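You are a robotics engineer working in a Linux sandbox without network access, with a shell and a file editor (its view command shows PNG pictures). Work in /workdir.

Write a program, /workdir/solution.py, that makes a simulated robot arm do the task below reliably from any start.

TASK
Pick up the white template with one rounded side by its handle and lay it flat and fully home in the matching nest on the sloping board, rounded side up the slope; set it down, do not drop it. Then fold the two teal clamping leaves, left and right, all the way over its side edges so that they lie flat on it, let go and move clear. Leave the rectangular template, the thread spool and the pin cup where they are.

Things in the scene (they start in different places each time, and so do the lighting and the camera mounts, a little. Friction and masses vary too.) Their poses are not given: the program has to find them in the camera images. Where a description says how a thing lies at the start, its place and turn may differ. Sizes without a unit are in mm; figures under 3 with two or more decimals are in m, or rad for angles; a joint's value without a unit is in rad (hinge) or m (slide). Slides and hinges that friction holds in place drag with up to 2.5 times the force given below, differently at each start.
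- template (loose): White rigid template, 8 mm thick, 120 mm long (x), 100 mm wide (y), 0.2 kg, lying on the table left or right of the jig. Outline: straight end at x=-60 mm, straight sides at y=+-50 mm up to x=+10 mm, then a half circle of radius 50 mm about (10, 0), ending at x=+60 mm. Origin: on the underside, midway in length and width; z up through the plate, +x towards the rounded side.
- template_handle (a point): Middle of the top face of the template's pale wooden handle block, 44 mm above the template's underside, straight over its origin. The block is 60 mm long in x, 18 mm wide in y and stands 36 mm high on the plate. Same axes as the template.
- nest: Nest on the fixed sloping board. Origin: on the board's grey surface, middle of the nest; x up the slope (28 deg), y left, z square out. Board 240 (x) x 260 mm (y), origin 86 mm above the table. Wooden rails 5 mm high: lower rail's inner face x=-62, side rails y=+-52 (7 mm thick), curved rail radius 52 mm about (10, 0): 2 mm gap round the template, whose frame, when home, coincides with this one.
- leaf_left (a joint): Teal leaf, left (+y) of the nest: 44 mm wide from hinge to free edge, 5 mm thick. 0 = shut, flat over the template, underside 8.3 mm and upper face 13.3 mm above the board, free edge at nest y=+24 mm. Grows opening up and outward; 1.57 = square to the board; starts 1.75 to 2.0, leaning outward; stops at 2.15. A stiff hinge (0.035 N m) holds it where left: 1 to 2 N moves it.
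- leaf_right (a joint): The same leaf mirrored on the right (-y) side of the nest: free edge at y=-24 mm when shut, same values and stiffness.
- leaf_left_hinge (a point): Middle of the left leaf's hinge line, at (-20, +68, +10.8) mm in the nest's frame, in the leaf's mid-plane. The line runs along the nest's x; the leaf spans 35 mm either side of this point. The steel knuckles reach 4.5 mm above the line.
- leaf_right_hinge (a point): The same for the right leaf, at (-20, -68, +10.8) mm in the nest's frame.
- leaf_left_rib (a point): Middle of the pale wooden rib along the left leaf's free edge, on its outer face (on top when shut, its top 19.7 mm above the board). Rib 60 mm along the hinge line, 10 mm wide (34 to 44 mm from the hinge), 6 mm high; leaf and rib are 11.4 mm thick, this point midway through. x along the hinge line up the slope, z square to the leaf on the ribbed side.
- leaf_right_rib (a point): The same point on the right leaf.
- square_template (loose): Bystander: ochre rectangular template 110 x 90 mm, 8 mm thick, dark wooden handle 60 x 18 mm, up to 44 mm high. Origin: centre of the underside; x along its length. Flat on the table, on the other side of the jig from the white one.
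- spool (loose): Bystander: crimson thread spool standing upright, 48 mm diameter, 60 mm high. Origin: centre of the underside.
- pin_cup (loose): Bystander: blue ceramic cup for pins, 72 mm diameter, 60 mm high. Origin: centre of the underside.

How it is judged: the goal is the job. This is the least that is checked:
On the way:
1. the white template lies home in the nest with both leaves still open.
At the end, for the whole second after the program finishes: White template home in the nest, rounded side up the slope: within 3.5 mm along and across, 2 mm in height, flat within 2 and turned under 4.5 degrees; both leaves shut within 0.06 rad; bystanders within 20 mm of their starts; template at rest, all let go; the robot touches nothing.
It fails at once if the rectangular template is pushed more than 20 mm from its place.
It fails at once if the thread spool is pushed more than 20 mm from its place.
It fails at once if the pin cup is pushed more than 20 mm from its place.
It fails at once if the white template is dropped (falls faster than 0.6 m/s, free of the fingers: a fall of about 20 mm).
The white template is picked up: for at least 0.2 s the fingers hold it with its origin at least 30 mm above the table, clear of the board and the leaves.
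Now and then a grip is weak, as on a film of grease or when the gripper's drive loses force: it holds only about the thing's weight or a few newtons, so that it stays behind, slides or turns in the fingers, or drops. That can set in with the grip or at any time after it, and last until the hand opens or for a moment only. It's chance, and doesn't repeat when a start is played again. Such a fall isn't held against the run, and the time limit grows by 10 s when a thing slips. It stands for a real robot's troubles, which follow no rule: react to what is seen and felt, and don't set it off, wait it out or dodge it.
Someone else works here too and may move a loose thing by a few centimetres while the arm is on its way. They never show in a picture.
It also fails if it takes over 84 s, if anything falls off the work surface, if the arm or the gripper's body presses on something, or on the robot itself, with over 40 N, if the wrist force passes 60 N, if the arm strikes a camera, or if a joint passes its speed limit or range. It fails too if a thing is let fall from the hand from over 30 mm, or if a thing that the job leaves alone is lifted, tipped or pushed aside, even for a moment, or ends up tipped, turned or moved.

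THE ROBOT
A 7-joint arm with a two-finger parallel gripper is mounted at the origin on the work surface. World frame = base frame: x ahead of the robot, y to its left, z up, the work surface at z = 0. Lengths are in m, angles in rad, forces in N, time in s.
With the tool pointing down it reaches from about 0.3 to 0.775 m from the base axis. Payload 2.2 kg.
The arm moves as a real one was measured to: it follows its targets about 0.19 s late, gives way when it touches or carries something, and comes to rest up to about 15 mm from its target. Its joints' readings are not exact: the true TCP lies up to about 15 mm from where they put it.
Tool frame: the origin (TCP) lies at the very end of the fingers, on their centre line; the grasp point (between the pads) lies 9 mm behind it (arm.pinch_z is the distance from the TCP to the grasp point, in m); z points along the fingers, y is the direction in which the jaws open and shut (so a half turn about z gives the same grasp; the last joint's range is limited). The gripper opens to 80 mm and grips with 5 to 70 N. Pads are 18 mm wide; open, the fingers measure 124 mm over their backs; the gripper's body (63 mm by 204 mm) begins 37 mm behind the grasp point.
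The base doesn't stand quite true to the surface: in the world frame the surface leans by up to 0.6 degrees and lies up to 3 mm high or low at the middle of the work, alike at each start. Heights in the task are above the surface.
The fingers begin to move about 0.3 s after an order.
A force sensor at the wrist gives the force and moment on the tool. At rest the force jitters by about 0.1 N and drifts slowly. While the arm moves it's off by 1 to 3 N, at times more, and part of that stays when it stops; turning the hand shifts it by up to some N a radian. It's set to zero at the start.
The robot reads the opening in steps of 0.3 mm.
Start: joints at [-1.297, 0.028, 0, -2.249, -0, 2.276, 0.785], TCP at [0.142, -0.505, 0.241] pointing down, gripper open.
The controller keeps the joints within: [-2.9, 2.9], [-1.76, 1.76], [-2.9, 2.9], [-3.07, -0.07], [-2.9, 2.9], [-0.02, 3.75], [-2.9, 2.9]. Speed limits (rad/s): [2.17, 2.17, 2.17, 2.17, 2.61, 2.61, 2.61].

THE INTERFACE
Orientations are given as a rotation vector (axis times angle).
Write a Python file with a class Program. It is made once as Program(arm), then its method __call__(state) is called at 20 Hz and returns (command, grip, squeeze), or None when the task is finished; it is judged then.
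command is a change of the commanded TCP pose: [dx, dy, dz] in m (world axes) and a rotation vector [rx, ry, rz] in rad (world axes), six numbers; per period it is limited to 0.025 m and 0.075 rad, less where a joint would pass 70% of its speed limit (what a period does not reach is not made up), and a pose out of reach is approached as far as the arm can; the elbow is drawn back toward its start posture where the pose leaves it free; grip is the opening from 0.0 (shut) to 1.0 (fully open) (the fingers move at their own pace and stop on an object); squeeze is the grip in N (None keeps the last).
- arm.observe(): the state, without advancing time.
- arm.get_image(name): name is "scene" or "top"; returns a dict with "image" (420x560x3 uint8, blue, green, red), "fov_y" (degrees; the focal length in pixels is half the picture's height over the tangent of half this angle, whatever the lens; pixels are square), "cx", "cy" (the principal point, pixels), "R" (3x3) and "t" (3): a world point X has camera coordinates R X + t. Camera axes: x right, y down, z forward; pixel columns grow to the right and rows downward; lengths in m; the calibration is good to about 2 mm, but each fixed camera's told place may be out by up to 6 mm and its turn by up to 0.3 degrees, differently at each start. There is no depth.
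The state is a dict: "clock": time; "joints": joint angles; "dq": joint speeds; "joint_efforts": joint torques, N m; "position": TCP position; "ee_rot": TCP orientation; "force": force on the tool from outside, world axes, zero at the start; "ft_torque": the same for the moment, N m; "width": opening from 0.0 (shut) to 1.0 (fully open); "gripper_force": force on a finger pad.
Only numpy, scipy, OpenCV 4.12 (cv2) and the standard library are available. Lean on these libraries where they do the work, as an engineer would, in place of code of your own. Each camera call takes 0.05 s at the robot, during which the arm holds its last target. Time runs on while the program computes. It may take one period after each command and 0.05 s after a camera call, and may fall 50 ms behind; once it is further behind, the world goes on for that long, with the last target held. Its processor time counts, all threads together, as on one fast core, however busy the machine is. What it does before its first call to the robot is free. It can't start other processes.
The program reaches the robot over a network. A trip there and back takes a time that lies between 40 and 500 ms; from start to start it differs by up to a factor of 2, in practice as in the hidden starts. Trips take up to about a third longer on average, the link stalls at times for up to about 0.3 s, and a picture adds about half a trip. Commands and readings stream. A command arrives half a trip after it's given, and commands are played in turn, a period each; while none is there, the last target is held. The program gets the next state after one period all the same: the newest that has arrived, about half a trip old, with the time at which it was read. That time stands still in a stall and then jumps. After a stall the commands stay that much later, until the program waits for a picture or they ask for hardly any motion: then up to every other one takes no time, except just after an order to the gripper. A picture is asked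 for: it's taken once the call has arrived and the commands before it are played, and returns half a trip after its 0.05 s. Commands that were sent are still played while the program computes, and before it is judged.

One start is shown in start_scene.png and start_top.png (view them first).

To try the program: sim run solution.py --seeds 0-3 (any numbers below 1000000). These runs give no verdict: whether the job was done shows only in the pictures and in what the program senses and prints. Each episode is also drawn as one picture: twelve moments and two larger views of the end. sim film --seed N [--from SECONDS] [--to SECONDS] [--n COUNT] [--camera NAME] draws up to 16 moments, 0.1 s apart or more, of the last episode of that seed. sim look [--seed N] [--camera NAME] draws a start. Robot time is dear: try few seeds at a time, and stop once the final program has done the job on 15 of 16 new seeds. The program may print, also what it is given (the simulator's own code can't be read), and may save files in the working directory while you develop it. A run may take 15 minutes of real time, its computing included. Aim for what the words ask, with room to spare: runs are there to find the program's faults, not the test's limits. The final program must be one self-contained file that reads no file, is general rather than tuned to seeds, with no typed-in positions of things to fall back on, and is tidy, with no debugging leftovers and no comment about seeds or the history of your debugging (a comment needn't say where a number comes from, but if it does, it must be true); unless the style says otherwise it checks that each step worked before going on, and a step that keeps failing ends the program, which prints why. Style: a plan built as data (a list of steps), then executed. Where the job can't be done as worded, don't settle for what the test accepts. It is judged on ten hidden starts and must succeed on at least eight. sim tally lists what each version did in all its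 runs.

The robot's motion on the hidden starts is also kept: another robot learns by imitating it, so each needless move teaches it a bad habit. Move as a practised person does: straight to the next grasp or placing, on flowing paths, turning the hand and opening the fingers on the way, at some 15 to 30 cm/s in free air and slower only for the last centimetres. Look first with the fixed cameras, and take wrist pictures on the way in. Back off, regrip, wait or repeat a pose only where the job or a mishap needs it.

View /workdir/start_scene.png

View /workdir/start_top.png

```bash
cd /workdir; ls -la; sim --help; sim run --help; sim look --help; sim film --help; nproc; python3 -V
```

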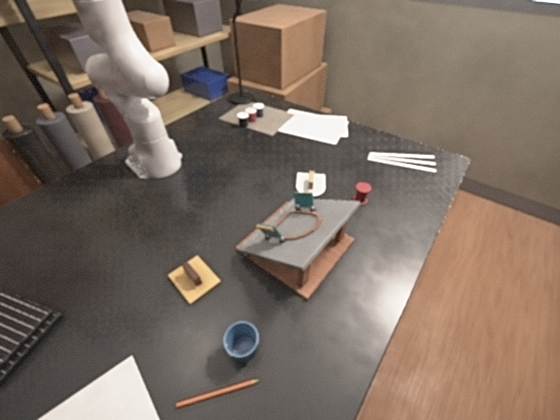

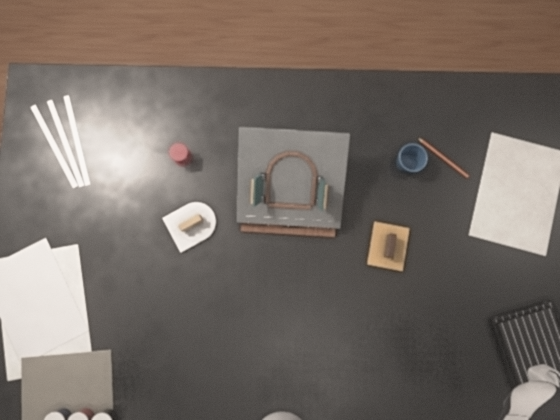

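```text
total 608
drwxr-xr-x  3 agent agent   4096 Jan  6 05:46 .
drwxr-xr-x 23 root  root    4096 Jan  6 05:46 ..
drwxr-xr-x  2 agent agent   4096 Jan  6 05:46 pics
-rw-r--r--  1 agent agent 333427 Jan  1  1970 start_scene.png
-rw-r--r--  1 agent agent 271890 Jan  1  1970 start_top.png
usage: sim [-h] {run,look,film,tally} ...

positional arguments:
  {run,look,film,tally}

options:
  -h, --help            show this help message and exit
usage: sim run [-h] [--seeds SEEDS] [--film] program

positional arguments:
  program

options:
  -h, --help     show this help message and exit
  --seeds SEEDS
  --film
usage: sim look [-h] [--seed SEED] [--camera CAMERA]

options:
  -h, --help       show this help message and exit
  --seed SEED
  --camera CAMERA
usage: sim film [-h] [--seed SEED] [--from START] [--to STOP] [--n N]
                [--camera CAMERA]

options:
  -h, --help       show this help message and exit
  --seed SEED
  --from START
  --to STOP
  --n N
  --camera CAMERA
4
Python 3.13.15
```

```bash
cd /workdir; mkdir -p dev data; cat > dev/grab.py <<'E'
import numpy as np, pickle, time, os, glob
class Program:
    def __init__(s, arm):
        s.arm=arm
        n=len(glob.glob('/workdir/data/start_*.pkl'))
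        st=arm.observe()
        d={k:arm.get_image(k) for k in('top','scene')}
        d['top2']=arm.get_image('top')
        d['scene2']=arm.get_image('scene')
        d['state']=st
        pickle.dump(d,open('/workdir/data/start_%02d.pkl'%n,'wb'))
        print(n,st, arm.observe()['clock'], [a for a in dir(arm) if a[0]!='_'], arm.pinch_z)
        for k in('top','scene'): print({a:b for a,b in d[k].items() if a!='image'})
    def __call__(s,st): return None
E
time sim run dev/grab.py --seeds 0-1; ls pics data; python3 -c "import cv2,scipy,matplotlib;print(cv2.__version__,scipy.__version__)"
```

```text
seed 0: ran (2.18 s)
  peaks (forces smoothed over 0.04 s; joint_speed as a share of its limit): {'wrist_N': 0.06, 'joint_speed': 0.0}
  printed:
    0 {'clock': 0.0, 'joints': array([-1.29709949e+00,  2.66018641e-02,  1.06483185e-04, -2.24814028e+00,
           -1.58512530e-07,  2.27646123e+00,  7.85406381e-01]), 'dq': array([-0.00281363, -0.00066047, -0.0023146 ,  0.00020619,  0.00173422,
            0.00458934,  0.00023152]), 'joint_efforts': array([  0.19580239, -28.76699791,   0.23817835,  20.71334583,
             0.47083527,   2.21167102,  -0.03484461]), 'position': array([ 0.14205771, -0.50579984,  0.24199813]), 'ee_rot': array([ 2.50299149e+00, -1.89687221e+00,  2.15400914e-03]), 'force': array([0., 0., 0.]), 'ft_torque': array([-0.00190081, -0.00122952, -0.00285913]), 'gripper_force': 0.0, 'width': 0.9994285714285716} 0.8333 ['PlanningError', 'get_image', 'observe', 'pinch_z'] 0.0088
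    {'fov_y': 46.562722690208226, 'cx': 284.2536415583877, 'cy': 203.1064534505475, 'R': array([[-7.31205778e-03, -9.99972759e-01, -1.00749936e-03],
           [-9.89226131e-01,  7.38078556e-03, -1.46209387e-01],
           [ 1.46212840e-01, -7.24467921e-05, -9.89253153e-01]]), 't': array([-0.01379107,  0.58379671,  1.14984059])}
    {'fov_y': 73.84189286917156, 'cx': 279.04432114809975, 'cy': 212.18798067888628, 'R': array([[ 0.8112322 ,  0.5847104 , -0.0040093 ],
           [ 0.4187862 , -0.58578544, -0.69388294],
           [-0.40806916,  0.56122114, -0.72007665]]), 't': array([-0.45456491, -0.17831905,  1.08287057])}
seed 1: ran (1.93 s)
  peaks (forces smoothed over 0.04 s; joint_speed as a share of its limit): {'wrist_N': 0.06, 'joint_speed': 0.0}
  printed:
    0 {'clock': 0.0, 'joints': array([-1.29709541e+00,  2.66055998e-02,  1.00798599e-04, -2.24814434e+00,
            9.92956360e-07,  2.27647201e+00,  7.85398324e-01]), 'dq': array([-0.00239876,  0.00039315,  0.00309814,  0.00266052,  0.00209034,
            0.00243586,  0.00104432]), 'joint_efforts': array([  0.19697608, -28.75826452,   0.24237681,  20.72374195,
             0.47861486,   2.21502525,  -0.03498135]), 'position': array([ 0.14205711, -0.50580041,  0.24199536]), 'ee_rot': array([ 2.50299592e+00, -1.89686432e+00,  2.15842960e-03]), 'force': array([0., 0., 0.]), 'ft_torque': array([ 0.00282141, -0.00645526,  0.00190986]), 'gripper_force': 0.0, 'width': 0.9994285714285716} 0.6 ['PlanningError', 'get_image', 'observe', 'pinch_z'] 0.0088
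    {'fov_y': 46.562722690208226, 'cx': 284.2536415583877, 'cy': 203.1064534505475, 'R': array([[-0.01997218, -0.99977766, -0.00676386],
           [-0.98773414,  0.02077857, -0.1547563 ],
           [ 0.15486243,  0.00359007, -0.98792952]]), 't': array([0.00873971, 0.57982835, 1.1683719 ])}
    {'fov_y': 73.84189286917156, 'cx': 279.04432114809975, 'cy': 212.18798067888628, 'R': array([[ 0.82369269,  0.56703255,  0.0021064 ],
           [ 0.38720805, -0.55975134, -0.73263112],
           [-0.41424664,  0.60427851, -0.68062266]]), 't': array([-0.46736691, -0.15445005,  1.06947242])}
2 run
data:
start_00.pkl

pics:

real	0m3.205s
user	0m0.036s
sys	0m0.000s
Traceback (most recent call last):
  File "<string>", line 1, in <module>
    import cv2,scipy,matplotlib;print(cv2.__version__,scipy.__version__)
    ^^^^^^^^^^^^^^^^^^^^^^^^^^^
ModuleNotFoundError: No module named 'matplotlib'
```

```bash
cd /workdir; rm data/*; cat > dev/grab.py <<'E'
import numpy as np, pickle
class Program:
    def __init__(s, arm):
        d={k:arm.get_image(k) for k in('top','scene')}
        d['top2']=arm.get_image('top')
        n='%06d'%(int(abs(d['top']['t'][0])*1e9)%1000000)
        pickle.dump(d,open('/workdir/data/start_%s.pkl'%n,'wb'))
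        print(n)
    def __call__(s,st): return None
E
sim run dev/grab.py --seeds 0-11 | grep -v peaks | paste - - - ; ls pics data; sim look --seed 0; sim look --seed 0 --camera x; ls pics
```

```text
seed 0: ran (1.97 s)	  printed:	    791070
seed 1: ran (1.77 s)	  printed:	    739707
seed 2: ran (1.77 s)	  printed:	    734107
seed 3: ran (1.92 s)	  printed:	    152435
seed 4: ran (1.77 s)	  printed:	    300543
seed 5: ran (1.99 s)	  printed:	    506011
seed 6: ran (1.99 s)	  printed:	    346244
seed 7: ran (1.77 s)	  printed:	    567192
seed 8: ran (1.87 s)	  printed:	    119010
seed 9: ran (1.89 s)	  printed:	    215490
seed 10: ran (1.82 s)	  printed:	    372737
seed 11: ran (1.78 s)	  printed:	    650293
12 run		
data:
start_119010.pkl
start_152435.pkl
start_215490.pkl
start_300543.pkl
start_346244.pkl
start_372737.pkl
start_506011.pkl
start_567192.pkl
start_650293.pkl
start_734107.pkl
start_739707.pkl
start_791070.pkl

pics:
picture: /workdir/pics/look_1.png
look_1.png
refused: cameras: scene, top
```

```bash
cd /workdir; i=0; for n in 791070 739707 734107 152435 300543 506011 346244 567192 119010 215490 372737 650293; do mv data/start_$n.pkl data/s$i.pkl; i=$((i+1)); done
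cat > dev/mont.py <<'E'
import pickle,cv2,numpy as np
for k in('top','scene'):
    im=[pickle.load(open(f'data/s{i}.pkl','rb'))[k]['image'] for i in range(12)]
    cv2.imwrite(f'pics/m_{k}.png',np.vstack([np.hstack(im[j*3:j*3+3]) for j in range(4)]))
for i in range(12):
    d=pickle.load(open(f'data/s{i}.pkl','rb'))
    print([np.round(-d[k]['R'].T@d[k]['t'],3) for k in('top','scene')], np.std(d['top']['image'].astype(float)-d['top2']['image']))
E
python3 dev/mont.py
```

View /workdir/pics/m_top.png

View /workdir/pics/m_scene.png

View /workdir/pics/look_1.png

```text
[array([ 0.409, -0.018,  1.223]), array([ 0.885, -0.446,  0.654])] 2.356126691408273
[array([ 0.392, -0.008,  1.244]), array([ 0.888, -0.468,  0.616])] 2.3046185941898694
[array([0.403, 0.009, 1.249]), array([ 0.905, -0.44 ,  0.64 ])] 2.258466087682739
[array([ 0.416, -0.007,  1.25 ]), array([ 0.904, -0.456,  0.641])] 2.216435466199416
[array([ 0.393, -0.021,  1.247]), array([ 0.901, -0.431,  0.641])] 2.2346397307314216
[array([0.402, 0.004, 1.235]), array([ 0.892, -0.459,  0.64 ])] 2.282705368052461
[array([ 0.429, -0.022,  1.237]), array([ 0.887, -0.452,  0.647])] 2.210562648726508
[array([ 0.389, -0.017,  1.228]), array([ 0.879, -0.463,  0.615])] 2.1381477394603676
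[array([4.24e-01, 1.00e-03, 1.24e+00]), array([ 0.918, -0.447,  0.615])] 2.4051352887117994
[array([ 0.402, -0.008,  1.249]), array([ 0.893, -0.439,  0.627])] 2.251185058205445
[array([ 0.429, -0.017,  1.254]), array([ 0.888, -0.441,  0.638])] 2.3512933312681086
[array([ 0.399, -0.016,  1.255]), array([ 0.88 , -0.43 ,  0.639])] 2.289153218642164
```

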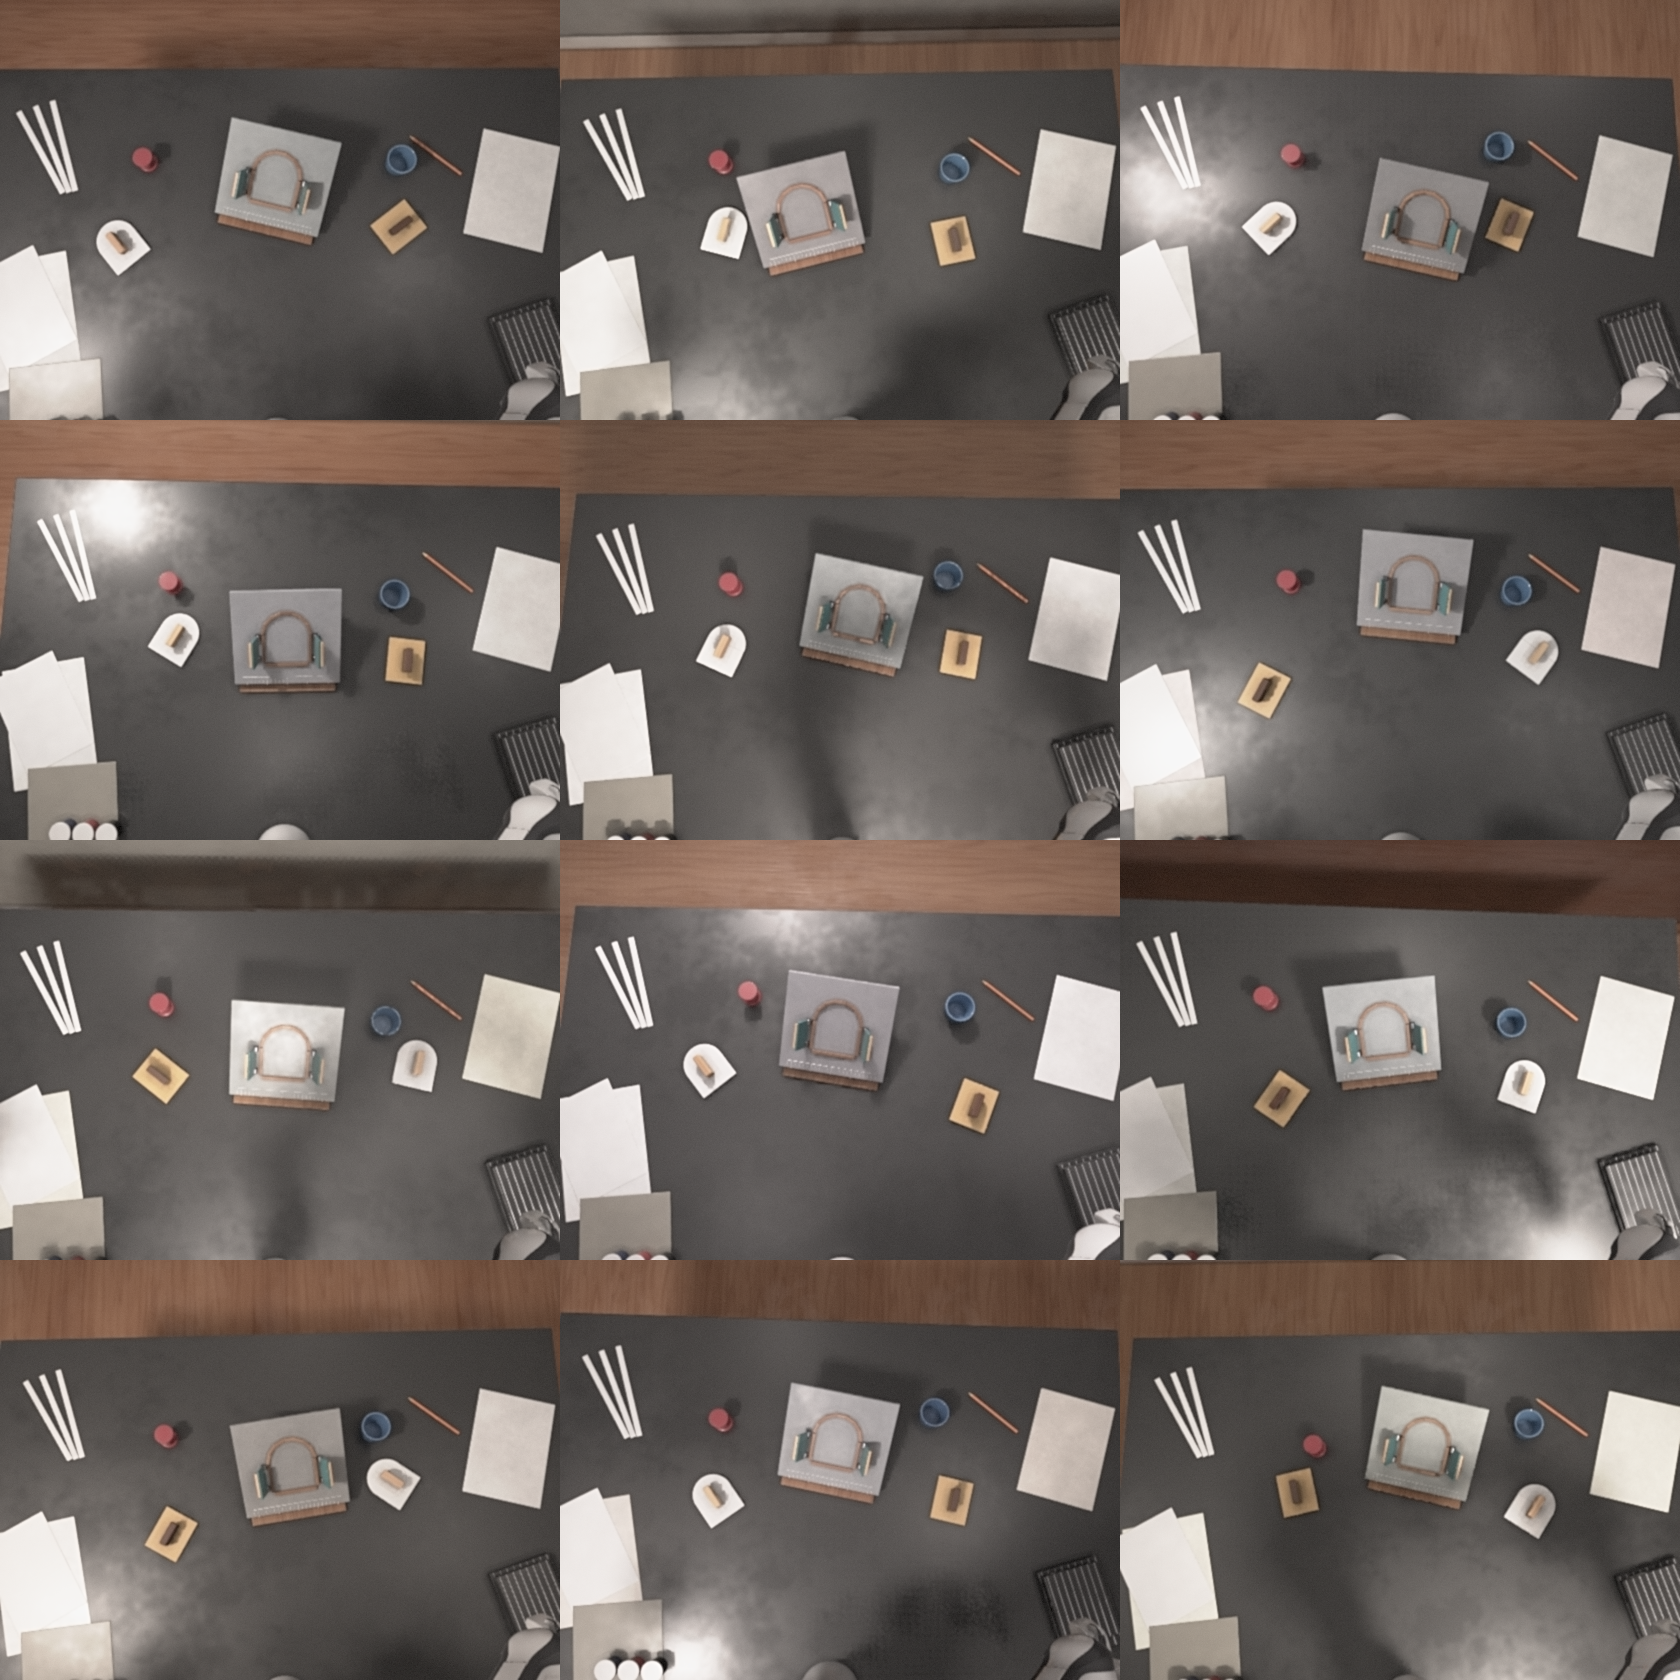

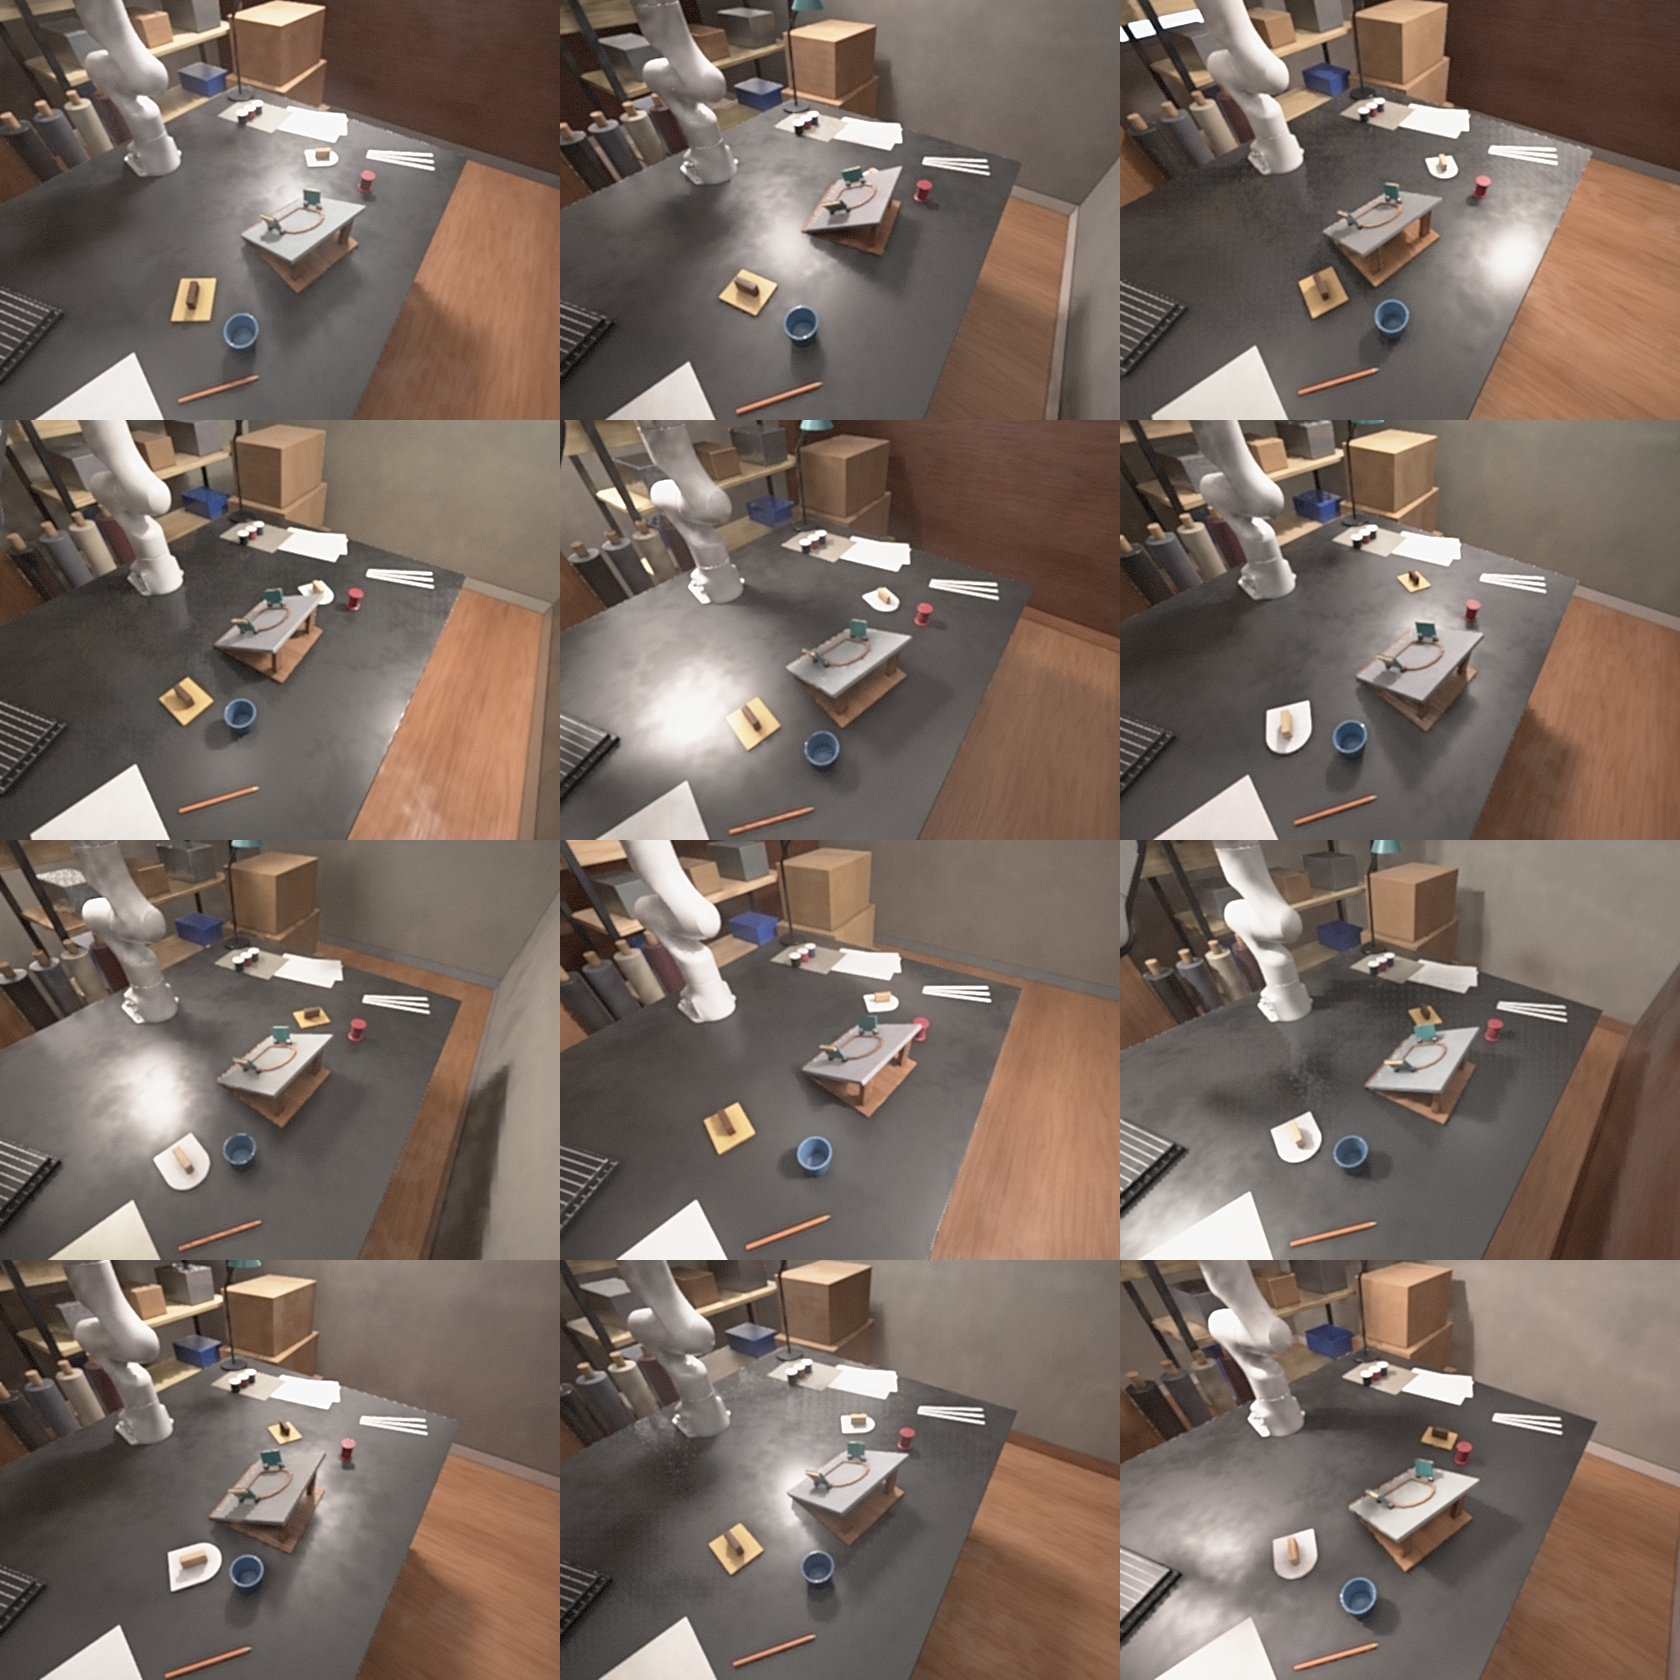

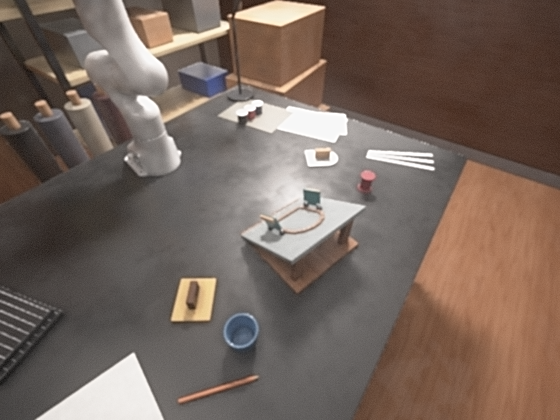

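```bash
cd /workdir; cat > dev/zoom.py <<'E'
import pickle,cv2,numpy as np
rows=[]
for i in (0,6,7):
    d=pickle.load(open(f'data/s{i}.pkl','rb'))
    a=cv2.resize(d['top']['image'][110:280,200:370],None,fx=4.5,fy=4.5,interpolation=cv2.INTER_CUBIC)
    b=cv2.resize(d['scene']['image'][140:310,205:375],None,fx=4.5,fy=4.5,interpolation=cv2.INTER_CUBIC)
    rows.append(np.vstack([a,b]))
cv2.imwrite('pics/z.png',np.hstack(rows))
E
python3 dev/zoom.py
```

View /workdir/pics/z.png

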